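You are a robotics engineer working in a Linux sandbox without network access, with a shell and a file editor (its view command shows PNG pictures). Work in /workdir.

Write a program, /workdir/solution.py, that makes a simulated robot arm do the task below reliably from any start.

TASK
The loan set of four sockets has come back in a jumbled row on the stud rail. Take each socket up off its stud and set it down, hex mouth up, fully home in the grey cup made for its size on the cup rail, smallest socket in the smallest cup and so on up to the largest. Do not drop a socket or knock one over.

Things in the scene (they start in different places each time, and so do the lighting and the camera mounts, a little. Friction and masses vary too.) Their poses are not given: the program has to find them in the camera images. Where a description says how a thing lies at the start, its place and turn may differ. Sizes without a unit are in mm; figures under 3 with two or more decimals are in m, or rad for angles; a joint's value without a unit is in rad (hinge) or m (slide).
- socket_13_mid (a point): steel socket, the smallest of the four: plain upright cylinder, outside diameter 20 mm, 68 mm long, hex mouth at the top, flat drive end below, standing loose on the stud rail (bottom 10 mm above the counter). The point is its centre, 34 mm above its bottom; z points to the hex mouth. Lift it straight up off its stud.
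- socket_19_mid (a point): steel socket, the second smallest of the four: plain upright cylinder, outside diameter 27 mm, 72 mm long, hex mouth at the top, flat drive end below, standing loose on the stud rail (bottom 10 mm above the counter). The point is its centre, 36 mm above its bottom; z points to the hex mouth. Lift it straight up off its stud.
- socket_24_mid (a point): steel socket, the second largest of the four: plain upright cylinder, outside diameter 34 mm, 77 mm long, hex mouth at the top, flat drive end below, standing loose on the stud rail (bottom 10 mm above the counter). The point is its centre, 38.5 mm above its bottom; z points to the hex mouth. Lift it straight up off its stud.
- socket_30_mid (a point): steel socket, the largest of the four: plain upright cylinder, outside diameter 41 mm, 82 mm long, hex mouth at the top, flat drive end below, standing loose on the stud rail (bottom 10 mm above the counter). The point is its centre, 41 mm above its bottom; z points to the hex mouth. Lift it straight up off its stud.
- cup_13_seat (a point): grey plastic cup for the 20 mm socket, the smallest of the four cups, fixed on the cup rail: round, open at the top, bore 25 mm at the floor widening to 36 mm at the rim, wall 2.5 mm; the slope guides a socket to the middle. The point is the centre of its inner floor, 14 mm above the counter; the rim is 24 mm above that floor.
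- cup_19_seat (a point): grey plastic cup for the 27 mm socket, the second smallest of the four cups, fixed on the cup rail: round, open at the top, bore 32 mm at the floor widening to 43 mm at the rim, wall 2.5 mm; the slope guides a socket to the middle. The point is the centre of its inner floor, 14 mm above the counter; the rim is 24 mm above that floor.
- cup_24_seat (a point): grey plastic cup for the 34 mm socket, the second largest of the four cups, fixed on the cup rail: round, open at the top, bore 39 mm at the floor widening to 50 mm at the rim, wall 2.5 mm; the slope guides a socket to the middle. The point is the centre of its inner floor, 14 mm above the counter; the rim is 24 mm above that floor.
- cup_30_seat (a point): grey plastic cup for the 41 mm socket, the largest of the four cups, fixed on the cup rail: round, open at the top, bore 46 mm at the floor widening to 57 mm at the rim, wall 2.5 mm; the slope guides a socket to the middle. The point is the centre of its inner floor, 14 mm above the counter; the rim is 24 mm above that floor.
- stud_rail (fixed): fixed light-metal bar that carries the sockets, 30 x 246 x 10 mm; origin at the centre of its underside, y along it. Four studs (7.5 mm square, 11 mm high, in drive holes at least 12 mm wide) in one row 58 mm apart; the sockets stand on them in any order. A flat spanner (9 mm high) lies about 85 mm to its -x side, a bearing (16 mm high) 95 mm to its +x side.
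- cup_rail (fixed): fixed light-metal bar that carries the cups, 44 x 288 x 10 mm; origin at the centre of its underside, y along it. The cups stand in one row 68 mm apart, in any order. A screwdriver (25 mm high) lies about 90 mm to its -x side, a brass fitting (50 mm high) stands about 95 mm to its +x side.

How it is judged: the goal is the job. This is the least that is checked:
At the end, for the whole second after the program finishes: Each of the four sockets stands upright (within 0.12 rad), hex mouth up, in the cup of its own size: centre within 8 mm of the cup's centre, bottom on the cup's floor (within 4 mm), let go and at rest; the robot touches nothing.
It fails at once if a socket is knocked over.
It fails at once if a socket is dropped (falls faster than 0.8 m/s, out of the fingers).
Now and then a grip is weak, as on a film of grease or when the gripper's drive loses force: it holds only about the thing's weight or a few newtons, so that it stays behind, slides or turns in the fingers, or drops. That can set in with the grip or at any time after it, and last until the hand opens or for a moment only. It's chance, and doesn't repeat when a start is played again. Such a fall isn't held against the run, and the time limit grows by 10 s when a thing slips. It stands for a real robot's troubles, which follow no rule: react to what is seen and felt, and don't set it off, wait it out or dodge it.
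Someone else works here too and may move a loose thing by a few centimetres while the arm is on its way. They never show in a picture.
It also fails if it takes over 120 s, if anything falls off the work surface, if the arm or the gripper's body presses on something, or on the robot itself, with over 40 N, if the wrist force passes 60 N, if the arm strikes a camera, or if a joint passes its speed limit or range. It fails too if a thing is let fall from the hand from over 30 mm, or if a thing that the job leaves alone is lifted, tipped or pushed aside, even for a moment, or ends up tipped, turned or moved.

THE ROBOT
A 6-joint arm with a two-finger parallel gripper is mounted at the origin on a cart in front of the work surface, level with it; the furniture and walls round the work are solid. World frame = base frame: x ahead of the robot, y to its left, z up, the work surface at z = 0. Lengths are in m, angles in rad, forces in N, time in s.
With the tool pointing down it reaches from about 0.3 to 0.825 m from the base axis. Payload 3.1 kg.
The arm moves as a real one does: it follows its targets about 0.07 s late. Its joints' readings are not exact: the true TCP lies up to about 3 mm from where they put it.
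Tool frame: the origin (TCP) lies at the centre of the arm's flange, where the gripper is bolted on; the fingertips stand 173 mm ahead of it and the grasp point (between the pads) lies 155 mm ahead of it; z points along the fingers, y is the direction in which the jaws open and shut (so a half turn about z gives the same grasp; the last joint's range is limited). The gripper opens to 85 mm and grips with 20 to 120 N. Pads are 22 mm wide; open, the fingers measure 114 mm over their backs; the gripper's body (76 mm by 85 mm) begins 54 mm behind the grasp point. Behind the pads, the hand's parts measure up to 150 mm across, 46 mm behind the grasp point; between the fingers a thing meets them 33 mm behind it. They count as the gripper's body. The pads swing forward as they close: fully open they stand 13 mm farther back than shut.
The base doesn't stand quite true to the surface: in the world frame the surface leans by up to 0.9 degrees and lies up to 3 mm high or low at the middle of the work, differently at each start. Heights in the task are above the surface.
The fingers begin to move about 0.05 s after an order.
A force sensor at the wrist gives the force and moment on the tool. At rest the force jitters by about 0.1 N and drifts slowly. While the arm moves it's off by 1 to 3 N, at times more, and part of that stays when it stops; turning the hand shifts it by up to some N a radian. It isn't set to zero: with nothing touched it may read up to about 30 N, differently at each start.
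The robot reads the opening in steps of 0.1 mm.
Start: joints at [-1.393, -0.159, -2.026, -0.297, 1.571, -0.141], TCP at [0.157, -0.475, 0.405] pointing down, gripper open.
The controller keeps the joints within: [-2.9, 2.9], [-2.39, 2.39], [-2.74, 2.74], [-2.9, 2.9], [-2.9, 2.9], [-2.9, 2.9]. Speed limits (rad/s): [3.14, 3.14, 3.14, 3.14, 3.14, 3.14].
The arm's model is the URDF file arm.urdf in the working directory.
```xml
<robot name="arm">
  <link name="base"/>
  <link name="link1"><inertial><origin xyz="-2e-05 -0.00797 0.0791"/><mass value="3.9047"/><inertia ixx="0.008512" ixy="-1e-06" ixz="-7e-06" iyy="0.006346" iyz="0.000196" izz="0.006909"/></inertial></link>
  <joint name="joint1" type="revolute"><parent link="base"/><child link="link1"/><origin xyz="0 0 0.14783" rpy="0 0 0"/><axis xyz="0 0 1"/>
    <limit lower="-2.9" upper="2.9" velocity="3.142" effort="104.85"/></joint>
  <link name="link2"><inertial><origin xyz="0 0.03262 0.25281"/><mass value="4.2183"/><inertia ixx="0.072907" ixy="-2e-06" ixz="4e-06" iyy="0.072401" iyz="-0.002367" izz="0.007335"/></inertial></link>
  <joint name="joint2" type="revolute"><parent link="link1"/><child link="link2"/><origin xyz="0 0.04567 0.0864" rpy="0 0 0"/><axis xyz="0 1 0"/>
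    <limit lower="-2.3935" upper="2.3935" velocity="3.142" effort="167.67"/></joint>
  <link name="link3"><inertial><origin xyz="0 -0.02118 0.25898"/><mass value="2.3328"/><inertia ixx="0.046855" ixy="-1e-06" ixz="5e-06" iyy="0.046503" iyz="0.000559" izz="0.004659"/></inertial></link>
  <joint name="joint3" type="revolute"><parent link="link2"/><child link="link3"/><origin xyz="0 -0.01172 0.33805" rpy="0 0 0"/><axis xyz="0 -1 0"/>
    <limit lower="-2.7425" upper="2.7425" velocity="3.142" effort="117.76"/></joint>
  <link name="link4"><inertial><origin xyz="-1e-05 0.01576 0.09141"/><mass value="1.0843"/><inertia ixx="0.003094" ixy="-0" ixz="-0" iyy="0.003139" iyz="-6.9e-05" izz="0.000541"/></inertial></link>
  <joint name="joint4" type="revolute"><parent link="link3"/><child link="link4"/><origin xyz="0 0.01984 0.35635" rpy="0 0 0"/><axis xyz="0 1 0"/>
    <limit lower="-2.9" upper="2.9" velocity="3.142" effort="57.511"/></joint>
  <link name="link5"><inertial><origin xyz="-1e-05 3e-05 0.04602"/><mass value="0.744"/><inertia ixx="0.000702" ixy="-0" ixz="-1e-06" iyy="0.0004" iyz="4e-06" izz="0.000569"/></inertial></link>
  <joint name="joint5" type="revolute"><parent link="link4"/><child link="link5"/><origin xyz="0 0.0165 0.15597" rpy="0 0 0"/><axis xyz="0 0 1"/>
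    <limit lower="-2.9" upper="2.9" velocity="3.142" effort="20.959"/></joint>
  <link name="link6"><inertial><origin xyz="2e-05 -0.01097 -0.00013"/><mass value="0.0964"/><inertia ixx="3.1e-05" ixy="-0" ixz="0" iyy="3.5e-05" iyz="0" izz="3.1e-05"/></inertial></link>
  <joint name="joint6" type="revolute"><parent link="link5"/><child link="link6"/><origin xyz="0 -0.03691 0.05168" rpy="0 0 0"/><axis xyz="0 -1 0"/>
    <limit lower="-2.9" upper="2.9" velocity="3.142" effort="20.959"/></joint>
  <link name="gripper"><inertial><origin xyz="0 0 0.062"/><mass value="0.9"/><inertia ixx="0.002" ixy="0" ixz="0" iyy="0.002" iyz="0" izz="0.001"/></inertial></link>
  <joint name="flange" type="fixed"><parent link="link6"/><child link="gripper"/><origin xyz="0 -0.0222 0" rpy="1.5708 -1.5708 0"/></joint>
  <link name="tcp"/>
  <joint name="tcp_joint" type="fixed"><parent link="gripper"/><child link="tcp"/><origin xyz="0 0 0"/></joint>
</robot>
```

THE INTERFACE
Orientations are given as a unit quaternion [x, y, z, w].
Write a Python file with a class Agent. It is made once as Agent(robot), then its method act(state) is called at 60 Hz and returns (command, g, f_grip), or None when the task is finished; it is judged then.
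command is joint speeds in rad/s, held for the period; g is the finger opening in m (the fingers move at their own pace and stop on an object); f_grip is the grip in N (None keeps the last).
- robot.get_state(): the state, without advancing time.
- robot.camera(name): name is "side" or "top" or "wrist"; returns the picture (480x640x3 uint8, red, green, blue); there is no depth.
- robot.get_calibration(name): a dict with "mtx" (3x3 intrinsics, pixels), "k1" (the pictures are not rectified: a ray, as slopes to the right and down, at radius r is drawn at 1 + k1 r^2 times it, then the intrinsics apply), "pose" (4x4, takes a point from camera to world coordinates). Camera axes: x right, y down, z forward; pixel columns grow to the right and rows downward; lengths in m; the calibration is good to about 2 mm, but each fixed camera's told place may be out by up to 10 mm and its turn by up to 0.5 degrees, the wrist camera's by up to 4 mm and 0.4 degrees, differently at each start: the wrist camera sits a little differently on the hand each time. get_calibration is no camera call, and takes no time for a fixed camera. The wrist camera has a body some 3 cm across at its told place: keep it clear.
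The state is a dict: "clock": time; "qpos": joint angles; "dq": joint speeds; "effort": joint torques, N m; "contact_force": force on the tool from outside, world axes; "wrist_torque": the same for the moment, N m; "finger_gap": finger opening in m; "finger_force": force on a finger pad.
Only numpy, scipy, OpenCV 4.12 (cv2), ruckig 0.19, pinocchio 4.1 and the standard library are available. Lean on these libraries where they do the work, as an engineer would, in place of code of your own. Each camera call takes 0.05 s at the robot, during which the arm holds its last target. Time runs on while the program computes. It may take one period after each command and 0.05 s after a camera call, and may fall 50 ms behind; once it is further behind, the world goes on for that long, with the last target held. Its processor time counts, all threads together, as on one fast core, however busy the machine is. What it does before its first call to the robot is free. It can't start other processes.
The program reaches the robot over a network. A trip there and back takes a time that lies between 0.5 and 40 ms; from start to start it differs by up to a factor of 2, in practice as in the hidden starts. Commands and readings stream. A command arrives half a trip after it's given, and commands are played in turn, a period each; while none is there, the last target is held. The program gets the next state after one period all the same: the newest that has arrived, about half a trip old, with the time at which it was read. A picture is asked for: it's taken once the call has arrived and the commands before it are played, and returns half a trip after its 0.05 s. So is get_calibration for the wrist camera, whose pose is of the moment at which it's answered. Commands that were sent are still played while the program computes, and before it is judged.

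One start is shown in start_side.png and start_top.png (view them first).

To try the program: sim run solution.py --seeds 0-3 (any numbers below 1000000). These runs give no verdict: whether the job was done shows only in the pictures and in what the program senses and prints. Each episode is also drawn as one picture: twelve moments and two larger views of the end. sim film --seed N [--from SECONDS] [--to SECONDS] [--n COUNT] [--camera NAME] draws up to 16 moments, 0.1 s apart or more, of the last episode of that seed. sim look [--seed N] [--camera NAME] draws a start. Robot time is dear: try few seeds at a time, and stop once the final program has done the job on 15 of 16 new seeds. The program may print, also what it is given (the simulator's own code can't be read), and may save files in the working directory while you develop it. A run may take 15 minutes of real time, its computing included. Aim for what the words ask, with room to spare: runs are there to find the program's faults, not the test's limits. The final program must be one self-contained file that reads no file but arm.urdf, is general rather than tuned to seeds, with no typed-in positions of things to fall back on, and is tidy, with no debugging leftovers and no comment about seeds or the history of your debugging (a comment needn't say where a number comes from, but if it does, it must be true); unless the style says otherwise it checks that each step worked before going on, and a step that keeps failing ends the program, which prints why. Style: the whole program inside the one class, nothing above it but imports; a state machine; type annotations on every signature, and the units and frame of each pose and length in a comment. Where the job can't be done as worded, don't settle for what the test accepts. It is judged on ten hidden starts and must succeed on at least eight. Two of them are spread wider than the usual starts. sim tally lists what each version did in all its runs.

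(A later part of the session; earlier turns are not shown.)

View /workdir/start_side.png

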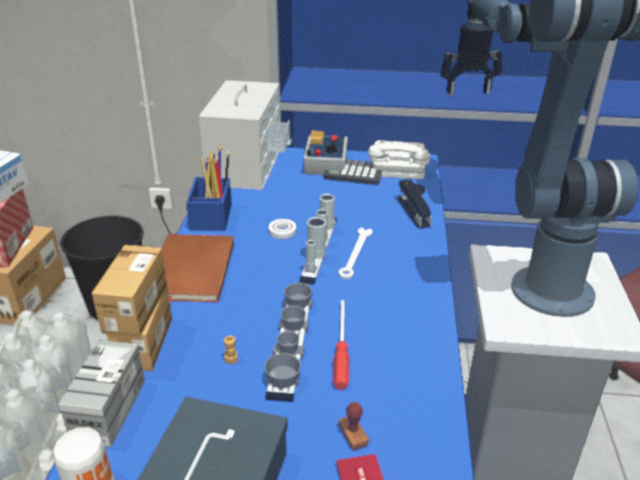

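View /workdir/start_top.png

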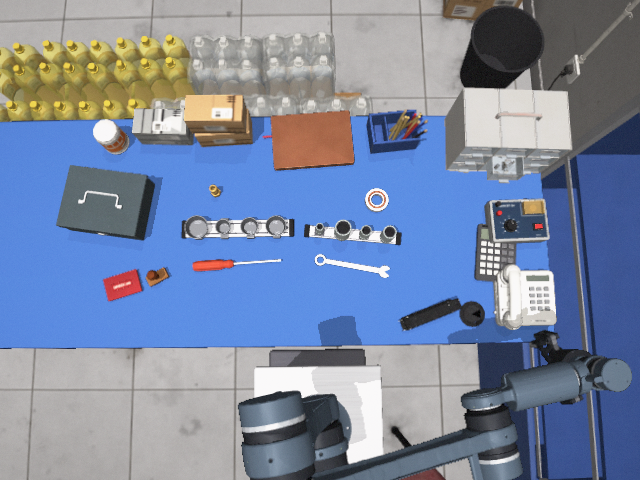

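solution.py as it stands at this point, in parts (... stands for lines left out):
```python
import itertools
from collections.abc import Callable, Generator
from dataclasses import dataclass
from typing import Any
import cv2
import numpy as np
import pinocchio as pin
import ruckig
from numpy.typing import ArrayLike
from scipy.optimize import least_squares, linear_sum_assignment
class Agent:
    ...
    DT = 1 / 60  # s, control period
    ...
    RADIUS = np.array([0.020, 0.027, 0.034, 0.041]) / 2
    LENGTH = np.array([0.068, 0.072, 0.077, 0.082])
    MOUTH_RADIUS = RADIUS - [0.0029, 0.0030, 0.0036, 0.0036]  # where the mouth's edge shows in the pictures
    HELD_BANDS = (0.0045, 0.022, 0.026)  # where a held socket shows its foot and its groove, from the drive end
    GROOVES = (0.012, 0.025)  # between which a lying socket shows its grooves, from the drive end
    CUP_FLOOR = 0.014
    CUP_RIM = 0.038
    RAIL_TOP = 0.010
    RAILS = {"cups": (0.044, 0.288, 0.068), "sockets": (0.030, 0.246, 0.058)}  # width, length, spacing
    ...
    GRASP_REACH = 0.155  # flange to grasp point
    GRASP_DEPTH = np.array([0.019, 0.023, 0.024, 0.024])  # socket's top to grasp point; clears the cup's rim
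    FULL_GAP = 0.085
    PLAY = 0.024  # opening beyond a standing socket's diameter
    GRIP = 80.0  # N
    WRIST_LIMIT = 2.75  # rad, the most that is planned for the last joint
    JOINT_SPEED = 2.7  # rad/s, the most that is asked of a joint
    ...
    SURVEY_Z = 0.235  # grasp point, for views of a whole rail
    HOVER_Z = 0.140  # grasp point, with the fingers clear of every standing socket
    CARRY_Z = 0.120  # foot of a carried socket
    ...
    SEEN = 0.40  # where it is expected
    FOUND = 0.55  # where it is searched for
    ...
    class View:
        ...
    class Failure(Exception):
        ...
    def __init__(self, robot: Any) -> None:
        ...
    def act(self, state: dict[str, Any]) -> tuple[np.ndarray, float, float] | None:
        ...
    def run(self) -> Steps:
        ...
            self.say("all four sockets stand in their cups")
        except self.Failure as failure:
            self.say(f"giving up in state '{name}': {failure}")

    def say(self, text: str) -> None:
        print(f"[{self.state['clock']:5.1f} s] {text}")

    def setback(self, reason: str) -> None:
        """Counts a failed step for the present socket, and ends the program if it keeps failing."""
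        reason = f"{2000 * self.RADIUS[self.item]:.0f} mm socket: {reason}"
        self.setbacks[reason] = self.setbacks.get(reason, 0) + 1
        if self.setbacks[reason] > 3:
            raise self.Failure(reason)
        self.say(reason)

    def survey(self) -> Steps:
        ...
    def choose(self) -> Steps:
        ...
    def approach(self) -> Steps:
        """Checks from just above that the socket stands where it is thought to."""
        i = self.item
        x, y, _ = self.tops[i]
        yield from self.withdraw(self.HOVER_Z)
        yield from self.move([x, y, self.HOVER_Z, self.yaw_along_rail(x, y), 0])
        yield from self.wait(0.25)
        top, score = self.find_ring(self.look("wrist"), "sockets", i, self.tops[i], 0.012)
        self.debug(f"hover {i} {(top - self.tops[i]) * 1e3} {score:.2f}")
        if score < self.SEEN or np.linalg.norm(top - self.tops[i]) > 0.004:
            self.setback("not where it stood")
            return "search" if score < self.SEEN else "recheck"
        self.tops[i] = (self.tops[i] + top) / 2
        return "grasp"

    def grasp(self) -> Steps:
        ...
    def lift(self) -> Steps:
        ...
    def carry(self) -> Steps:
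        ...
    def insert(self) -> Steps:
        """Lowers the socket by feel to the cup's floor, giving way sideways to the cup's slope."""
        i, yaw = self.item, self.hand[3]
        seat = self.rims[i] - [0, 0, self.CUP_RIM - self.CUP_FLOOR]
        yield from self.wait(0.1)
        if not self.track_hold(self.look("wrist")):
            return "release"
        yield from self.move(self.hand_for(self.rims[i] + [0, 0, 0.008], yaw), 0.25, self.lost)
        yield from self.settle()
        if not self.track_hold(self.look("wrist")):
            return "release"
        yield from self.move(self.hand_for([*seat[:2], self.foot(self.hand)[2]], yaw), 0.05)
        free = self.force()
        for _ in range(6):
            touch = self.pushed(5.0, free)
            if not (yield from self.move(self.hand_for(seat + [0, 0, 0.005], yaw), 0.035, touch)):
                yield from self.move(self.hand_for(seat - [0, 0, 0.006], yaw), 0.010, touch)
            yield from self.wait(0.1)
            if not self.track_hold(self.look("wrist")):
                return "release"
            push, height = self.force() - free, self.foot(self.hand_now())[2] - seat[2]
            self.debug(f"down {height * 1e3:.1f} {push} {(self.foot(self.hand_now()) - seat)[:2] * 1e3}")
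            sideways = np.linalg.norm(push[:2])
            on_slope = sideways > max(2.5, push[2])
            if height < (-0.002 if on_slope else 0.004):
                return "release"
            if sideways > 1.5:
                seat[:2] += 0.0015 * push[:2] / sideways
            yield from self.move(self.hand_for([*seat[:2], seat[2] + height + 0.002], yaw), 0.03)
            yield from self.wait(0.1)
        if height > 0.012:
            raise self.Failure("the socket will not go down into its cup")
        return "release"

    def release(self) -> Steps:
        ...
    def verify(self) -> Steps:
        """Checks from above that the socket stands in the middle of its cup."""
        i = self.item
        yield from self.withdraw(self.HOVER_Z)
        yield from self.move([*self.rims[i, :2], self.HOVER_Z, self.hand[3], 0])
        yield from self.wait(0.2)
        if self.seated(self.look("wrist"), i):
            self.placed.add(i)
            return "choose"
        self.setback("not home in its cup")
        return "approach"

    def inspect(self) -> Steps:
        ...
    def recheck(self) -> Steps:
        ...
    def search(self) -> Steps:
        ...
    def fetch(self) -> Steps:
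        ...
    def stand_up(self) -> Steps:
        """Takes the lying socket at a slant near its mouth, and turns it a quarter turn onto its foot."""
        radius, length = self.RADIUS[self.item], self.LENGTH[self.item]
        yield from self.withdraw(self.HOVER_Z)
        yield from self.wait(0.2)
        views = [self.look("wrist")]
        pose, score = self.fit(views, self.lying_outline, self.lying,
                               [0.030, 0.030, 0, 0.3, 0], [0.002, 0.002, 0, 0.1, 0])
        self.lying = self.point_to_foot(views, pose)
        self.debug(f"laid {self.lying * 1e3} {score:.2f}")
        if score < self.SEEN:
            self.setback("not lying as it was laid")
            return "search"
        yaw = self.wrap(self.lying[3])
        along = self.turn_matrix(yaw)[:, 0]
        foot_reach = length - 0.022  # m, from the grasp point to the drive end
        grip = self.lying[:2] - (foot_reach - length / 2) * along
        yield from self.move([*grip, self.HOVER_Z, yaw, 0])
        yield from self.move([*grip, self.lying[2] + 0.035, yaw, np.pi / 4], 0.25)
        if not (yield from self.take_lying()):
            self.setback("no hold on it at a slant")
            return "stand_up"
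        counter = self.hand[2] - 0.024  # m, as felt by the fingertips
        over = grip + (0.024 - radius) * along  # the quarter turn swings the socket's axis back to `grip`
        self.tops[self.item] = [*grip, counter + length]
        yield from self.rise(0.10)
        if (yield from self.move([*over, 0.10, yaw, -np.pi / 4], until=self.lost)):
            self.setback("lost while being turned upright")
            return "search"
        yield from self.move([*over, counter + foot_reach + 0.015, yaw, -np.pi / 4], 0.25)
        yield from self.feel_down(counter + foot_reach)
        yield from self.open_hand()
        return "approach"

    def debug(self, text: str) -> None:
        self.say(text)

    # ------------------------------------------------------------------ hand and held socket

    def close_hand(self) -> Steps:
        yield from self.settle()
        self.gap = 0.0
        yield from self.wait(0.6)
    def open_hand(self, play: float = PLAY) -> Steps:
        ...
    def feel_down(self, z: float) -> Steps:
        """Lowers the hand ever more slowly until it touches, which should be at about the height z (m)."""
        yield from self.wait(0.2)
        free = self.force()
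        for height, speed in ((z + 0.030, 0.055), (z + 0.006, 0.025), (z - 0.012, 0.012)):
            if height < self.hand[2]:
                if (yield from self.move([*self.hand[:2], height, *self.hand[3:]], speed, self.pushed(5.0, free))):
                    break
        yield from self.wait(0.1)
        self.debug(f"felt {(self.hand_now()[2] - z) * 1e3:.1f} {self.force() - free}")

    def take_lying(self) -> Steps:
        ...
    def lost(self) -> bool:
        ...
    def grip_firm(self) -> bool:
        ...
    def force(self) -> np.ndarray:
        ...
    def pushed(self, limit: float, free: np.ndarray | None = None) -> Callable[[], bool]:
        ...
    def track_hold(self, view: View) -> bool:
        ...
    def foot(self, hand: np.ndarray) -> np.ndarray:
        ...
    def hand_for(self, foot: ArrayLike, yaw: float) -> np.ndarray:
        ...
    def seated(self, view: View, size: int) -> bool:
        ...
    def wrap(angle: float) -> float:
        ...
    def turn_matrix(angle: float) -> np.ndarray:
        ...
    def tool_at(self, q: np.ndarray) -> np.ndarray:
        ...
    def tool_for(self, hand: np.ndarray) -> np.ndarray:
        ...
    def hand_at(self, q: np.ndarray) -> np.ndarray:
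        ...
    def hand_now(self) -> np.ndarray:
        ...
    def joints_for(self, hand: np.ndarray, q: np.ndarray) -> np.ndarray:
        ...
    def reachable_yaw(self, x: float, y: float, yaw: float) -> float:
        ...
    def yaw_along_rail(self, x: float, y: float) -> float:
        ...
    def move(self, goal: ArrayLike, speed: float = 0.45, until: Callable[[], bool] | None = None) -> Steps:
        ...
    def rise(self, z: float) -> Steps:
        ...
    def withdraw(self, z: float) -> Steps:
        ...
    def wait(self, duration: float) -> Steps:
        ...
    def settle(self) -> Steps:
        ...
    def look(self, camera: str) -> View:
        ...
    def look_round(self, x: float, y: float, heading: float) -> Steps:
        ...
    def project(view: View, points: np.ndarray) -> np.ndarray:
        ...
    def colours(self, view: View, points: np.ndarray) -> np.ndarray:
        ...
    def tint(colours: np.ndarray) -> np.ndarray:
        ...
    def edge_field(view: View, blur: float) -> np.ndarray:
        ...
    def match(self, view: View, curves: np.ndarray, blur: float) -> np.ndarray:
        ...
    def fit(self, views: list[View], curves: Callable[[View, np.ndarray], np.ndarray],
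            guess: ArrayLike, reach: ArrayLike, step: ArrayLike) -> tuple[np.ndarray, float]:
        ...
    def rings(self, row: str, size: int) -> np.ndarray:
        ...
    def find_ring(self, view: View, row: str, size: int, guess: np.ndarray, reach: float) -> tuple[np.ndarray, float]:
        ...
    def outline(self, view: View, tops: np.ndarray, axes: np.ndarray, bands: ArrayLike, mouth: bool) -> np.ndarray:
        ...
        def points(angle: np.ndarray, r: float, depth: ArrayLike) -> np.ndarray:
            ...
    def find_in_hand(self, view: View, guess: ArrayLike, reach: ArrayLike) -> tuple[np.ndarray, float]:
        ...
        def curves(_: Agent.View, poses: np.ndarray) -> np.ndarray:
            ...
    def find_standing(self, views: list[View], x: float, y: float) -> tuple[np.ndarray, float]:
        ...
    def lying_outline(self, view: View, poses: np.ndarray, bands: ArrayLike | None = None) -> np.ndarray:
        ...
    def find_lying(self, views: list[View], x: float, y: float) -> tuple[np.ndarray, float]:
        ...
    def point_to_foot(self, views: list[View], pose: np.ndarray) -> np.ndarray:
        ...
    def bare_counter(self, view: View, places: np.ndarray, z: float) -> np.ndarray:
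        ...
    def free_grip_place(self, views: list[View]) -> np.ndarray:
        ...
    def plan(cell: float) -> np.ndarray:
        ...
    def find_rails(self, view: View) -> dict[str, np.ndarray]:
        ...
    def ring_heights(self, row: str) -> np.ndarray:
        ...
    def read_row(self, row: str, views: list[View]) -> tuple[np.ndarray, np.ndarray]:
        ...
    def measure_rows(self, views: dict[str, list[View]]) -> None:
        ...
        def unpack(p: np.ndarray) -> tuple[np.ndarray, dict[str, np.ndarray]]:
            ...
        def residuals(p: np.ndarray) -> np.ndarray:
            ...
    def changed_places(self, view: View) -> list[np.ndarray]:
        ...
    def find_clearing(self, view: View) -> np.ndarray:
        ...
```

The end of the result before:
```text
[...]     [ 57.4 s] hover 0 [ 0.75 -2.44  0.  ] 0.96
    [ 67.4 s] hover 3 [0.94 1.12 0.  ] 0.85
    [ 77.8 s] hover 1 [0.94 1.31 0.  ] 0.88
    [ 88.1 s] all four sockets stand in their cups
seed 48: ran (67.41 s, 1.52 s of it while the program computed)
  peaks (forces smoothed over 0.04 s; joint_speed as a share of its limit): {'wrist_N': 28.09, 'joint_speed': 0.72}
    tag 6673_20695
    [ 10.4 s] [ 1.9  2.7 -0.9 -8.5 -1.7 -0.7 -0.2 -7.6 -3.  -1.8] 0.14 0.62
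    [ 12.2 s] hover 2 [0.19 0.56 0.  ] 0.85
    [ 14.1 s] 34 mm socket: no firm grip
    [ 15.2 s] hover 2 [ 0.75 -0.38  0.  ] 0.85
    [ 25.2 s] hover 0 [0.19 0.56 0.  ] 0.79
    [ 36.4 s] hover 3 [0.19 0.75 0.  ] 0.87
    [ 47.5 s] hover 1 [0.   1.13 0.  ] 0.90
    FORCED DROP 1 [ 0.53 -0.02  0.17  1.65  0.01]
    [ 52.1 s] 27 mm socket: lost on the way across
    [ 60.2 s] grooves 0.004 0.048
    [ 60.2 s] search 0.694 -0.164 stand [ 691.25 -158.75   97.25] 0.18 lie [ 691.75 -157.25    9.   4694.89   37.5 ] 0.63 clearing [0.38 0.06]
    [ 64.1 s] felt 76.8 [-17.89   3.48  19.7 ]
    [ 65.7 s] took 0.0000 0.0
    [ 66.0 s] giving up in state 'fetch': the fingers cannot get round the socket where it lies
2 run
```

```bash
cd /workdir; python - <<'E'
import re
s=open('solution.py').read()
def rep(a,b):
    global s
    assert s.count(a)==1,(s.count(a),a); s=s.replace(a,b)
rep("counter = self.hand[2] - 0.024  # m, as felt by the fingertips","counter = self.hand[2] - 0.022  # m, as felt by the fingertips")
rep("(0.024 - radius) * along","(0.022 - radius) * along")
rep("self.feel_down(counter + foot_reach)","self.feel_down(counter + foot_reach + 0.002)")
rep("np.linalg.norm(top - self.tops[i]) > 0.004","np.linalg.norm(top - self.tops[i]) > 0.006")
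rep('''        free = self.force()
        for _ in range(6):
            touch''','''        for _ in range(6):
            free = self.force()
            touch''')
rep('''yaw), 0.03)
            yield from self.wait(0.1)
''','''yaw), 0.03)
            yield from self.wait(0.25)
''')
open('dev/debug_version.py','w').write(s)
rep('''    def debug(self, text: str) -> None:
        self.say(text)

''','')
s=re.sub(r'''        if np.abs\(held - self.held\).*\n''','',s)
s=re.sub(r' *self\.debug\(.*\n','',s)
rep('''            self.placed.add(i)
''','''            self.placed.add(i)
            self.say(f"{self.name()}: home in its cup")
''')
rep('''        reason = f"{2000 * self.RADIUS[self.item]:.0f} mm socket: {reason}"''','''        reason = f"{self.name()}: {reason}"''')
rep('''    def setback(''','''    def name(self) -> str:
        return f"{2000 * self.RADIUS[self.item]:.0f} mm socket"

    def setback(''')
open('solution.py','w').write(s)
E
cat solution.py; awk 'length>120{print FNR": "length}' solution.py
```

```text
import itertools
from collections.abc import Callable, Generator
from dataclasses import dataclass
from typing import Any

import cv2
import numpy as np
import pinocchio as pin
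import ruckig
from numpy.typing import ArrayLike
from scipy.optimize import least_squares, linear_sum_assignment


class Agent:
    """Moves four sockets from the stud rail into the cups of their size.

    Lengths are in m, angles in rad, forces in N, times in s. Points are in the world
    frame unless a comment says otherwise. Sockets and cups are numbered 0..3 by size.
    A hand pose is [x, y, z, yaw, pitch]: the grasp point in the world frame, the heading
    of the tool's x axis, and the turn about the jaw axis (0 = fingers straight down).
    A socket's top is the centre of its hex mouth, its foot the centre of its drive end.

    Each state is a generator that yields one joint-speed command a period and returns the next state:
        survey -> choose -> approach -> grasp -> lift -> carry -> insert -> release -> verify -> choose
        choose -> inspect -> done, once all four are placed
        grasp or lift -> approach, if the grip is weak
        recheck -> search -> fetch -> stand_up -> approach, as far as needed, if a socket is lost or lies on its side
    """

    Steps = Generator[np.ndarray, None, Any]  # yields joint speeds, rad/s

    DT = 1 / 60  # s, control period

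    # Things, m. Heights are above the counter.
    RADIUS = np.array([0.020, 0.027, 0.034, 0.041]) / 2
    LENGTH = np.array([0.068, 0.072, 0.077, 0.082])
    MOUTH_RADIUS = RADIUS - [0.0029, 0.0030, 0.0036, 0.0036]  # where the mouth's edge shows in the pictures
    HELD_BANDS = (0.0045, 0.022, 0.026)  # where a held socket shows its foot and its groove, from the drive end
    GROOVES = (0.012, 0.025)  # between which a lying socket shows its grooves, from the drive end
    CUP_FLOOR = 0.014
    CUP_RIM = 0.038
    RAIL_TOP = 0.010
    RAILS = {"cups": (0.044, 0.288, 0.068), "sockets": (0.030, 0.246, 0.058)}  # width, length, spacing

    # Hand. Lengths in m, along the tool's z axis or between the pads.
    GRASP_REACH = 0.155  # flange to grasp point
    GRASP_DEPTH = np.array([0.019, 0.023, 0.024, 0.024])  # socket's top to grasp point; clears the cup's rim
    FULL_GAP = 0.085
    PLAY = 0.024  # opening beyond a standing socket's diameter
    GRIP = 80.0  # N
    WRIST_LIMIT = 2.75  # rad, the most that is planned for the last joint
    JOINT_SPEED = 2.7  # rad/s, the most that is asked of a joint

    # Heights in the world frame, m.
    SURVEY_Z = 0.235  # grasp point, for views of a whole rail
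    HOVER_Z = 0.140  # grasp point, with the fingers clear of every standing socket
    CARRY_Z = 0.120  # foot of a carried socket

    # Least edge scores of a socket.
    SEEN = 0.40  # where it is expected
    FOUND = 0.55  # where it is searched for

    @dataclass
    class View:
        """One picture with its calibration."""

        image: np.ndarray  # rows x columns x RGB
        mtx: np.ndarray  # intrinsics, pixels
        k1: float  # radial distortion
        pose: np.ndarray  # 4x4, camera to world, m
        tool: np.ndarray  # 4x4, tool to world when the picture was taken, m
        edges: dict[float, np.ndarray]  # edge fields by blur in pixels, filled on demand

    class Failure(Exception):
        """A step that cannot be completed."""

    def __init__(self, robot: Any) -> None:
        cv2.setNumThreads(1)
        self.robot = robot
        self.model = pin.buildModelFromUrdf("arm.urdf")
        self.data = self.model.createData()
        self.tcp = self.model.getFrameId("tcp")

        self.state = robot.get_state()
        self.lens = robot.get_calibration("wrist")
        self.q_ref = np.array(self.state["qpos"])  # rad, joints as commanded
        self.mount = np.linalg.inv(self.tool_at(self.q_ref)) @ self.lens["pose"]  # 4x4, camera to tool, m
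        self.home = self.hand_now()  # hand pose at the start, out of the top camera's way
        self.hand = self.home.copy()  # hand pose as commanded
        self.gap = self.FULL_GAP  # m, opening as commanded

        self.first_view: Agent.View | None = None  # the top camera's picture of the start
        self.rails: dict[str, np.ndarray] = {}  # [x, y, heading] of each rail, m and rad
        self.rims = np.zeros((4, 3))  # m, centre of each cup's rim
        self.stud_tops = np.zeros((4, 3))  # m, each socket's top at the start
        self.tops = np.zeros((4, 3))  # m, each socket's top where it last stood
        self.counter_z = 0.0  # m, the counter's mean height
        self.held = np.zeros(4)  # [x, y, z, tilt]: held socket's top in the tool frame (m), its turn about y (rad)
        self.held_score = 0.0  # edge score of that pose
        self.counter_tint = np.zeros(3)  # see `tint`
        self.lying = np.zeros(5)  # [x, y, z, heading, slope]: a lying socket's middle (m) and way to its foot (rad)
        self.close_views: list[Agent.View] = []  # wrist views of the lying socket
        self.clearing = np.zeros(2)  # m, (x, y) of a bare place to stand it up
        self.placed: set[int] = set()
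        self.item = 0  # the socket being handled
        self.setbacks: dict[str, int] = {}

        self.states: dict[str, Callable[[], Agent.Steps]] = {
            state.__name__: state
            for state in (self.survey, self.choose, self.approach, self.grasp, self.lift, self.carry,
                          self.insert, self.release, self.verify, self.inspect,
                          self.recheck, self.search, self.fetch, self.stand_up)
        }
        self.machine = self.run()

    # ------------------------------------------------------------------ state machine

    def act(self, state: dict[str, Any]) -> tuple[np.ndarray, float, float] | None:
        self.state = state
        command = next(self.machine, None)
        return None if command is None else (command, self.gap, self.GRIP)

    def run(self) -> Steps:
        """Runs the states in turn until the job is done or a step keeps failing."""
        name = "survey"
        try:
            while name != "done":
                name = yield from self.states[name]()
            self.say("all four sockets stand in their cups")
        except self.Failure as failure:
            self.say(f"giving up in state '{name}': {failure}")

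    def say(self, text: str) -> None:
        print(f"[{self.state['clock']:5.1f} s] {text}")

    def name(self) -> str:
        return f"{2000 * self.RADIUS[self.item]:.0f} mm socket"

    def setback(self, reason: str) -> None:
        """Counts a failed step for the present socket, and ends the program if it keeps failing."""
        reason = f"{self.name()}: {reason}"
        self.setbacks[reason] = self.setbacks.get(reason, 0) + 1
        if self.setbacks[reason] > 3:
            raise self.Failure(reason)
        self.say(reason)

    def survey(self) -> Steps:
        """Finds the rails from above, then measures both rows with the wrist camera."""
        self.first_view = self.look("top")
        self.rails = self.find_rails(self.first_view)
        views: dict[str, list[Agent.View]] = {}
        offsets = []
        for row, rail in sorted(self.rails.items(), key=lambda entry: entry[1][1]):
            views[row] = yield from self.look_round(*rail)
            offsets.append(self.state["qpos"] - self.q_ref)
        self.q_ref = self.q_ref + np.mean(offsets, axis=0)  # the servos' steady offset from what was commanded
        self.hand = self.hand_at(self.q_ref)
        self.measure_rows(views)
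        return "choose"

    def choose(self) -> Steps:
        """Takes the socket nearest the cup rail, which need not be carried over the others."""
        yield from self.wait(self.DT)
        waiting = [i for i in range(4) if i not in self.placed]
        if not waiting:
            return "inspect"
        self.item = min(waiting, key=lambda i: np.linalg.norm(self.tops[i, :2] - self.rails["cups"][:2]))
        return "approach"

    def approach(self) -> Steps:
        """Checks from just above that the socket stands where it is thought to."""
        i = self.item
        x, y, _ = self.tops[i]
        yield from self.withdraw(self.HOVER_Z)
        yield from self.move([x, y, self.HOVER_Z, self.yaw_along_rail(x, y), 0])
        yield from self.wait(0.25)
        top, score = self.find_ring(self.look("wrist"), "sockets", i, self.tops[i], 0.012)
        if score < self.SEEN or np.linalg.norm(top - self.tops[i]) > 0.006:
            self.setback("not where it stood")
            return "search" if score < self.SEEN else "recheck"
        self.tops[i] = (self.tops[i] + top) / 2
        return "grasp"

    def grasp(self) -> Steps:
        """Closes on the socket's upper end, and checks the width, the force and the picture."""
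        i = self.item
        self.gap = 2 * self.RADIUS[i] + self.PLAY
        yield from self.move([*self.tops[i, :2], *self.hand[2:]])
        goal = [*(self.tops[i] - [0, 0, self.GRASP_DEPTH[i]]), *self.hand[3:]]
        if (yield from self.move(goal, 0.10, self.pushed(12.0))):
            self.setback("the hand met something on the way down")
            return "approach"
        yield from self.close_hand()
        nominal = [0, 0, self.GRASP_REACH - self.GRASP_DEPTH[i], 0]
        view = self.look("wrist")
        self.held, score = self.find_in_hand(view, nominal, [0.005, 0.0015, 0.006, 0.04])
        self.held_score = max(score, 0.7)
        if self.grip_firm() and self.track_hold(view):
            return "lift"
        self.setback("no firm grip")
        yield from self.open_hand()
        return "approach"

    def lift(self) -> Steps:
        """Lifts by less than a stud's height, so that a socket that slips can be set back."""
        start, before = self.hand.copy(), self.held.copy()
        yield from self.move(start + [0, 0, 0.008, 0, 0], 0.05)
        yield from self.wait(0.15)
        seen = self.track_hold(self.look("wrist"))
        slide = self.held[2] - before[2]
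        if seen and self.grip_firm() and slide < 0.002:
            return "carry"
        self.setback("slipping at the lift")
        yield from self.move(start + [0, 0, np.clip(slide, 0, 0.008), 0, 0], 0.02, self.pushed(5.0))
        yield from self.open_hand()
        return "approach"

    def carry(self) -> Steps:
        """Takes the socket straight up, and across to above its cup."""
        x, y, _ = self.rims[self.item]
        up = self.hand + [0, 0, self.CARRY_Z - self.foot(self.hand)[2], 0, 0]
        if (yield from self.move(up, 0.25, self.lost)) or not self.track_hold(self.look("wrist")):
            self.setback("lost on the way up")
            yield from self.open_hand()
            return "approach"
        yield from self.move(self.hand + [0, 0, max(self.CARRY_Z - self.foot(self.hand)[2], 0), 0, 0], 0.25)
        across = self.hand_for([x, y, self.CARRY_Z], self.yaw_along_rail(x, y))
        if (yield from self.move(across, until=self.lost)):
            self.setback("lost on the way across")
            return "search"
        return "insert"

    def insert(self) -> Steps:
        """Lowers the socket by feel to the cup's floor, giving way sideways to the cup's slope."""
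        i, yaw = self.item, self.hand[3]
        seat = self.rims[i] - [0, 0, self.CUP_RIM - self.CUP_FLOOR]
        yield from self.wait(0.1)
        if not self.track_hold(self.look("wrist")):
            return "release"
        yield from self.move(self.hand_for(self.rims[i] + [0, 0, 0.008], yaw), 0.25, self.lost)
        yield from self.settle()
        if not self.track_hold(self.look("wrist")):
            return "release"
        yield from self.move(self.hand_for([*seat[:2], self.foot(self.hand)[2]], yaw), 0.05)
        for _ in range(6):
            free = self.force()
            touch = self.pushed(5.0, free)
            if not (yield from self.move(self.hand_for(seat + [0, 0, 0.005], yaw), 0.035, touch)):
                yield from self.move(self.hand_for(seat - [0, 0, 0.006], yaw), 0.010, touch)
            yield from self.wait(0.1)
            if not self.track_hold(self.look("wrist")):
                return "release"
            push, height = self.force() - free, self.foot(self.hand_now())[2] - seat[2]
            sideways = np.linalg.norm(push[:2])
            on_slope = sideways > max(2.5, push[2])
            if height < (-0.002 if on_slope else 0.004):
                return "release"
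            if sideways > 1.5:
                seat[:2] += 0.0015 * push[:2] / sideways
            yield from self.move(self.hand_for([*seat[:2], seat[2] + height + 0.002], yaw), 0.03)
            yield from self.wait(0.25)
        if height > 0.012:
            raise self.Failure("the socket will not go down into its cup")
        return "release"

    def release(self) -> Steps:
        yield from self.open_hand()
        return "verify"

    def verify(self) -> Steps:
        """Checks from above that the socket stands in the middle of its cup."""
        i = self.item
        yield from self.withdraw(self.HOVER_Z)
        yield from self.move([*self.rims[i, :2], self.HOVER_Z, self.hand[3], 0])
        yield from self.wait(0.2)
        if self.seated(self.look("wrist"), i):
            self.placed.add(i)
            self.say(f"{self.name()}: home in its cup")
            return "choose"
        self.setback("not home in its cup")
        return "approach"

    def inspect(self) -> Steps:
        """Looks over the whole cup rail from well clear of it."""
        x, y, _ = self.rails["cups"]
        yield from self.move([x, y, self.SURVEY_Z, self.yaw_along_rail(x, y) - np.pi / 2, 0])
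        yield from self.wait(0.25)
        view = self.look("wrist")
        for size in range(4):
            if not self.seated(view, size):
                self.item = size
                self.placed.discard(size)
                self.setback("no longer home in its cup")
        return "done" if len(self.placed) == 4 else "choose"

    def recheck(self) -> Steps:
        """Measures the socket anew if it stands near where it was expected."""
        x, y, _ = self.tops[self.item]
        yield from self.rise(self.SURVEY_Z)
        top, score = self.find_standing((yield from self.look_round(x, y, np.pi / 2)), x, y)
        if score < self.FOUND:
            return "search"
        self.tops[self.item] = top
        return "approach"

    def search(self) -> Steps:
        """Finds a lost socket among the places where the top camera's picture has changed."""
        yield from self.withdraw(self.SURVEY_Z)
        yield from self.move(self.home)
        yield from self.wait(0.2)
        view = self.look("top")
        self.clearing = self.find_clearing(view)
        for x, y in self.changed_places(view):
            self.close_views = yield from self.look_round(x, y, np.pi / 2)
            top, standing = self.find_standing(self.close_views, x, y)
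            self.lying, lying = self.find_lying(self.close_views, x, y)
< truncated lines 317-645 >
...ves(view, batch), blur) for view in views], axis=0)
                                     for batch in np.array_split(guesses, 1 + len(guesses) // 500)])
            guess = guesses[scores.argmax()]
        return guess, float(scores.max())

    # ------------------------------------------------------------------ sockets and cups in the wrist camera

    def rings(self, row: str, size: int) -> np.ndarray:
        """The circles (m, about the centre of the uppermost) that an upright socket or a cup shows from above."""
        r = self.RADIUS[size]
        circles = ([(r, 0.0), (self.MOUTH_RADIUS[size], 0.0)] if row == "sockets"  # radius, height
                   else [(r + 0.010, 0.0), (r + 0.008, 0.0), (r + 0.003, self.CUP_FLOOR - self.CUP_RIM)])
        angles = np.linspace(0, 2 * np.pi, 41)
        return np.array([np.c_[radius * np.cos(angles), radius * np.sin(angles), np.full(41, height)]
                         for radius, height in circles])

    def find_ring(self, view: View, row: str, size: int, guess: np.ndarray, reach: float) -> tuple[np.ndarray, float]:
        """Centre (m) and score of a socket's mouth or a cup's rim, within `reach` (m) of a guess at its height."""
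        rings = self.rings(row, size) + [0, 0, guess[2]]
        place, score = self.fit([view], lambda _, xy: rings + np.pad(xy, ((0, 0), (0, 1)))[:, None, None],
                                guess[:2], [reach] * 2, [0.0015] * 2)
        return np.array([*place, guess[2]]), score

    def outline(self, view: View, tops: np.ndarray, axes: np.ndarray, bands: ArrayLike, mouth: bool) -> np.ndarray:
        """Curves (m) of the present socket for each top and axis (towards the mouth): its flanks,
        the near side of bands at given distances (m) from the drive end, and if asked its mouth."""
        radius, length = self.RADIUS[self.item] - 0.00025, self.LENGTH[self.item]
        sight = view.pose[:3, 3] - tops
        sight = sight - (sight * axes).sum(axis=1, keepdims=True) * axes
        distance = np.linalg.norm(sight, axis=1, keepdims=True)
        front = sight / distance
        side = np.cross(axes, front)
        grazing = np.arccos(np.minimum(radius / distance, 0.99))
        run = np.linspace(-1, 1, 13)

        def points(angle: np.ndarray, r: float, depth: ArrayLike) -> np.ndarray:
            around = np.cos(angle)[..., None] * front[:, None] + np.sin(angle)[..., None] * side[:, None]
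            return tops[:, None] + r * around - np.reshape(depth, (-1, 1)) * axes[:, None]

        curves = [points(sign * grazing, radius, (run + 1) / 2 * length) for sign in (-1, 1)]
        curves += [points(run * grazing * 0.8, radius, length - band) for band in bands]
        if mouth:
            curves += [points(run * np.pi / 2 + turn, r, 0)
                       for r in (radius, self.MOUTH_RADIUS[self.item]) for turn in (0, np.pi)]
        return np.stack(curves, axis=1)

    def find_in_hand(self, view: View, guess: ArrayLike, reach: ArrayLike) -> tuple[np.ndarray, float]:
        """The held socket's pose (as `self.held`) within `reach` of a guess, and its score."""
        turn, origin = view.tool[:3, :3].T, view.tool[:3, 3]

        def curves(_: Agent.View, poses: np.ndarray) -> np.ndarray:
            axes = np.c_[np.sin(poses[:, 3]), np.zeros(len(poses)), -np.cos(poses[:, 3])]
            return self.outline(view, poses[:, :3] @ turn + origin, axes @ turn, self.HELD_BANDS, True)

        return self.fit([view], curves, guess, reach, [0.001, 0.00075, 0.0012, 0.04])

    def find_standing(self, views: list[View], x: float, y: float) -> tuple[np.ndarray, float]:
        """Top (m) and score of the present socket near (x, y), upright on the counter, a rail or a cup's floor."""
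        rings = self.rings("sockets", self.item)
        return self.fit(views, lambda _, tops: rings + tops[:, None, None],
                        [x, y, self.LENGTH[self.item] + 0.008], [0.040, 0.040, 0.012], [0.002, 0.002, 0.006])

    def lying_outline(self, view: View, poses: np.ndarray, bands: ArrayLike | None = None) -> np.ndarray:
        """The outline (m) of the present socket for poses like `self.lying`; the bands default to its two ends."""
        length, heading, slope = self.LENGTH[self.item], poses[:, 3], poses[:, 4]
        axes = -np.c_[np.cos(heading) * np.cos(slope), np.sin(heading) * np.cos(slope), np.sin(slope)]
        return self.outline(view, poses[:, :3] + axes * length / 2, axes, (0, length) if bands is None else bands, False)

    def find_lying(self, views: list[View], x: float, y: float) -> tuple[np.ndarray, float]:
        """The present socket on its side near (x, y) (as `self.lying`), and its score."""
        fits = []
        for support in (0.003, self.CUP_RIM - 0.006):  # m: on the counter or a rail, or across the cups
            pose, _ = self.fit(views[1:2], self.lying_outline, [x, y, support + self.RADIUS[self.item], np.pi / 2, 0],
                               [0.034, 0.034, 0, np.pi / 2, 0], [0.002, 0.002, 0, 0.1, 0])
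            fits.append(self.fit(views, self.lying_outline, pose,
                                 [0.004, 0.004, 0.016, 0, 0.4], [0.002, 0.002, 0.004, 0.04, 0.1]))
        pose, score = max(fits, key=lambda fit: fit[1])
        return self.point_to_foot(views, pose), score

    def point_to_foot(self, views: list[View], pose: np.ndarray) -> np.ndarray:
        """A lying pose, turned round if need be to head for the drive end, which has dark grooves."""
        bands = np.arange(0, self.LENGTH[self.item] + 1e-6, 0.0005)
        lines = np.zeros(len(bands))
        for view in views:
            skin = np.log1p(self.colours(view, self.lying_outline(view, pose[None], bands)[0, 2:, 2:-2]).mean(axis=2))
            lines += np.median(cv2.morphologyEx(skin, cv2.MORPH_BLACKHAT, np.ones((9, 1), np.uint8)), axis=1)
        grooved = (bands > self.GROOVES[0]) & (bands < self.GROOVES[1])
        if lines[grooved].sum() > lines[::-1][grooved].sum():
            return pose
        return pose * [1, 1, 1, 1, -1] + [0, 0, 0, np.pi, 0]

    def bare_counter(self, view: View, places: np.ndarray, z: float) -> np.ndarray:
        """Whether each place (x, y) at the height z (all m) shows the counter's colour."""
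        points = np.concatenate([places, np.full_like(places[..., :1], z)], axis=-1)
        return self.tint(self.colours(view, points)) @ self.counter_tint > 0.6 * self.counter_tint @ self.counter_tint

    def free_grip_place(self, views: list[View]) -> np.ndarray:
        """The place (x, y in m) on the lying socket's axis with the most room for a finger on either side."""
        radius, half = self.RADIUS[self.item], self.LENGTH[self.item] / 2
        turn = self.turn_matrix(self.lying[3])
        shifts = np.linspace(-1, 1, 15) * (half - 0.006)
        finger = [(u, side * (radius + v)) for u in np.linspace(-0.013, 0.013, 9)
                  for v in np.linspace(0.005, 0.020, 6) for side in (-1, 1)]
        places = self.lying[:2] + (np.array(finger) + np.outer(shifts, [1, 0])[:, None]) @ turn.T
        room = np.any([self.bare_counter(view, places, self.lying[2] - radius) for view in views], axis=0)
        return self.lying[:2] + shifts[(room.mean(axis=1) - 1.5 * abs(shifts)).argmax()] * turn[:, 0]

    # ------------------------------------------------------------------ the rails

    @staticmethod
    def plan(cell: float) -> np.ndarray:
        """Centres (m) of square cells of a size (m) that cover what the arm reaches, at the height of a rail."""
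        x, y = np.meshgrid(np.arange(0.22, 0.88, cell), np.arange(-0.55, 0.55, cell), indexing="ij")
        return np.dstack([x, y, np.full_like(x, Agent.RAIL_TOP)])

    def find_rails(self, view: View) -> dict[str, np.ndarray]:
        """Each rail as [x, y, heading] (m, rad): the best grey bar of its size with counter all round."""
        cell = 0.004
        points = self.plan(cell)
        places, tint = points[..., :2], self.tint(self.colours(view, points))
        self.counter_tint = np.median(tint[(abs(places - [0.55, 0]) < [0.15, 0.35]).all(axis=2)], axis=0)
        grey = np.clip(1.3 - 1.5 * np.linalg.norm(tint, axis=2) / np.linalg.norm(self.counter_tint), 0, 1)
        dx, dy = np.meshgrid(*[np.arange(-42, 43) * cell] * 2, indexing="ij")
        rails = {}
        for row, (width, length, _) in self.RAILS.items():
            best = 0.0
            for heading in np.radians(np.arange(0, 180, 3)):
                along = abs(dx * np.cos(heading) + dy * np.sin(heading)) - length / 2
                across = abs(dy * np.cos(heading) - dx * np.sin(heading)) - width / 2
                bar = (along < 0) & (across < 0)
                sides = (along < 0) & (across > 0.008) & (across < 0.025)
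                ends = (along > 0.002) & (along < 0.014) & (across < 0)
                kernel = bar / bar.sum() - 0.6 * sides / sides.sum() - 0.4 * ends / ends.sum()
                _, score, _, (column, line) = cv2.minMaxLoc(cv2.filter2D(grey, -1, kernel))
                if score > best:
                    best, rails[row] = score, np.array([*places[line, column], heading])
            if best < 0.55:
                raise self.Failure(f"the rail of {row} is not seen from above")
            offset = (places - rails[row][:2]) @ self.turn_matrix(rails[row][2])
            grey[(abs(offset) < [length / 2 + 0.005, width]).all(axis=2)] = 0
        return rails

    def ring_heights(self, row: str) -> np.ndarray:
        """Height (m) above the counter of each size's mouth or rim on its rail."""
        return self.RAIL_TOP + self.LENGTH if row == "sockets" else np.full(4, self.CUP_RIM)

    def read_row(self, row: str, views: list[View]) -> tuple[np.ndarray, np.ndarray]:
        """Each size's place on a rail (m from its middle), and its ring's centre in each view (m)."""
        x, y, heading = self.rails[row]
        slots = (np.arange(4) - 1.5) * self.RAILS[row][2]
        scores = np.zeros((4, 4))
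        centres = np.zeros((4, 4, 3, 3))  # size, slot, view, xyz
        for size, slot in np.ndindex(4, 4):
            guess = np.array([x + slots[slot] * np.cos(heading), y + slots[slot] * np.sin(heading),
                              self.ring_heights(row)[size]])
            for k, reach in ((1, 0.027), (0, 0.012), (2, 0.012)):
                centres[size, slot, k], score = self.find_ring(views[k], row, size, guess, reach)
                scores[size, slot] += score / 3
                guess = centres[size, slot, 1]
        sizes, order = linear_sum_assignment(scores, maximize=True)
        if scores[sizes, order].mean() < 0.3:
            raise self.Failure(f"the four {row} are not seen on their rail")
        return slots[order], centres[sizes, order]

    def measure_rows(self, views: dict[str, list[View]]) -> None:
        """Fits the sockets, the cups, the counter and the wrist camera's mount to all survey views."""
        slots, centres, seen = {}, {}, {}
        for row in self.RAILS:
            slots[row], centres[row] = self.read_row(row, views[row])
            seen[row] = [self.project(view, centres[row][:, k]) for k, view in enumerate(views[row])]

        def unpack(p: np.ndarray) -> tuple[np.ndarray, dict[str, np.ndarray]]:
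            """p: mount's twist (6), counter's lean (2), its height at each rail (2), cup rail (3), sockets (8)."""
            places = {"cups": p[10:12] + np.outer(slots["cups"], [np.cos(p[12]), np.sin(p[12])]),
                      "sockets": p[13:].reshape(4, 2)}
            rings = {row: np.c_[xy, self.ring_heights(row) + height + (xy - xy.mean(axis=0)) @ p[6:8]]
                     for (row, xy), height in zip(places.items(), p[8:10])}
            return self.mount @ pin.exp6(p[:6]).homogeneous, rings

        def residuals(p: np.ndarray) -> np.ndarray:
            """Errors in the pictures in half pixels, then the corrections over their likely size."""
            mount, rings = unpack(p)
            errors = []
            for row in self.RAILS:
                for view, pixels in zip(views[row], seen[row]):
                    view.pose = view.tool @ mount
                    errors.append((self.project(view, rings[row]) - pixels).ravel() / 0.5)
            return np.r_[np.concatenate(errors), p[:10] / ([0.003] * 3 + [0.005] * 3 + [0.01] * 2 + [0.005] * 2)]

        start = np.r_[np.zeros(10), centres["cups"].mean(axis=(0, 1))[:2], self.rails["cups"][2],
                      np.median(centres["sockets"], axis=1)[:, :2].ravel()]
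        result = least_squares(residuals, start, loss="soft_l1", x_scale=0.001)
        if np.median(np.abs(result.fun)) > 3:
            raise self.Failure("the views of the rails disagree")
        self.mount, rings = unpack(result.x)
        self.counter_z = result.x[8:10].mean()
        self.rails["cups"], self.rims = result.x[10:13], rings["cups"]
        self.stud_tops, self.tops = rings["sockets"], rings["sockets"].copy()

    def changed_places(self, view: View) -> list[np.ndarray]:
        """Places (x, y in m) where the present socket may be: what is new in the top view, then its stud."""
        points = self.plan(0.002)
        change = np.abs(self.colours(view, points) - self.colours(self.first_view, points)).max(axis=2)
        mask = (cv2.GaussianBlur(change, (0, 0), 1.0) > 22) & (np.linalg.norm(points, axis=2) < 0.78)
        for size in range(4):  # leave out the sockets that are accounted for
            moved = [self.stud_tops[size]] if size in self.placed or size == self.item else []
            for top in moved + ([self.tops[size]] if size in self.placed else []):
                pixels = self.project(view, np.linspace(top, top * [1, 1, 0], 5))
                distances = np.linalg.norm(self.project(view, points)[:, :, None] - pixels, axis=3).min(axis=2)
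                mask &= distances > view.mtx[0, 0] * (self.RADIUS[size] + 0.010) / view.pose[2, 3]
        mask = cv2.morphologyEx(mask.astype(np.uint8), cv2.MORPH_OPEN, np.ones((5, 5), np.uint8))
        _, _, stats, centres = cv2.connectedComponentsWithStats(mask)
        largest = 1 + np.argsort(-stats[1:, cv2.CC_STAT_AREA])[:3]
        return [points[int(centres[k, 1]), int(centres[k, 0]), :2] for k in largest] + [self.stud_tops[self.item, :2]]

    def find_clearing(self, view: View) -> np.ndarray:
        """The barest place (x, y in m) to stand a socket up, with room for the hand to lean to both sides."""
        centres = np.array(list(itertools.product(np.arange(0.38, 0.63, 0.01), np.arange(-0.20, 0.21, 0.02))))
        patch = np.array(list(itertools.product(np.linspace(-0.064, 0.064, 17), np.linspace(-0.16, 0.16, 41))))
        places = np.array([centre + patch @ self.turn_matrix(np.arctan2(centre[1], centre[0])).T for centre in centres])
        weights = 1 + 10 * (abs(patch) < [0.05, 0.07]).all(axis=1)
        room = self.bare_counter(view, places, 0.0) @ weights / weights.sum()
        return centres[(room - 0.02 * np.linalg.norm(centres - [0.5, 0], axis=1)).argmax()]
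711: 121
```

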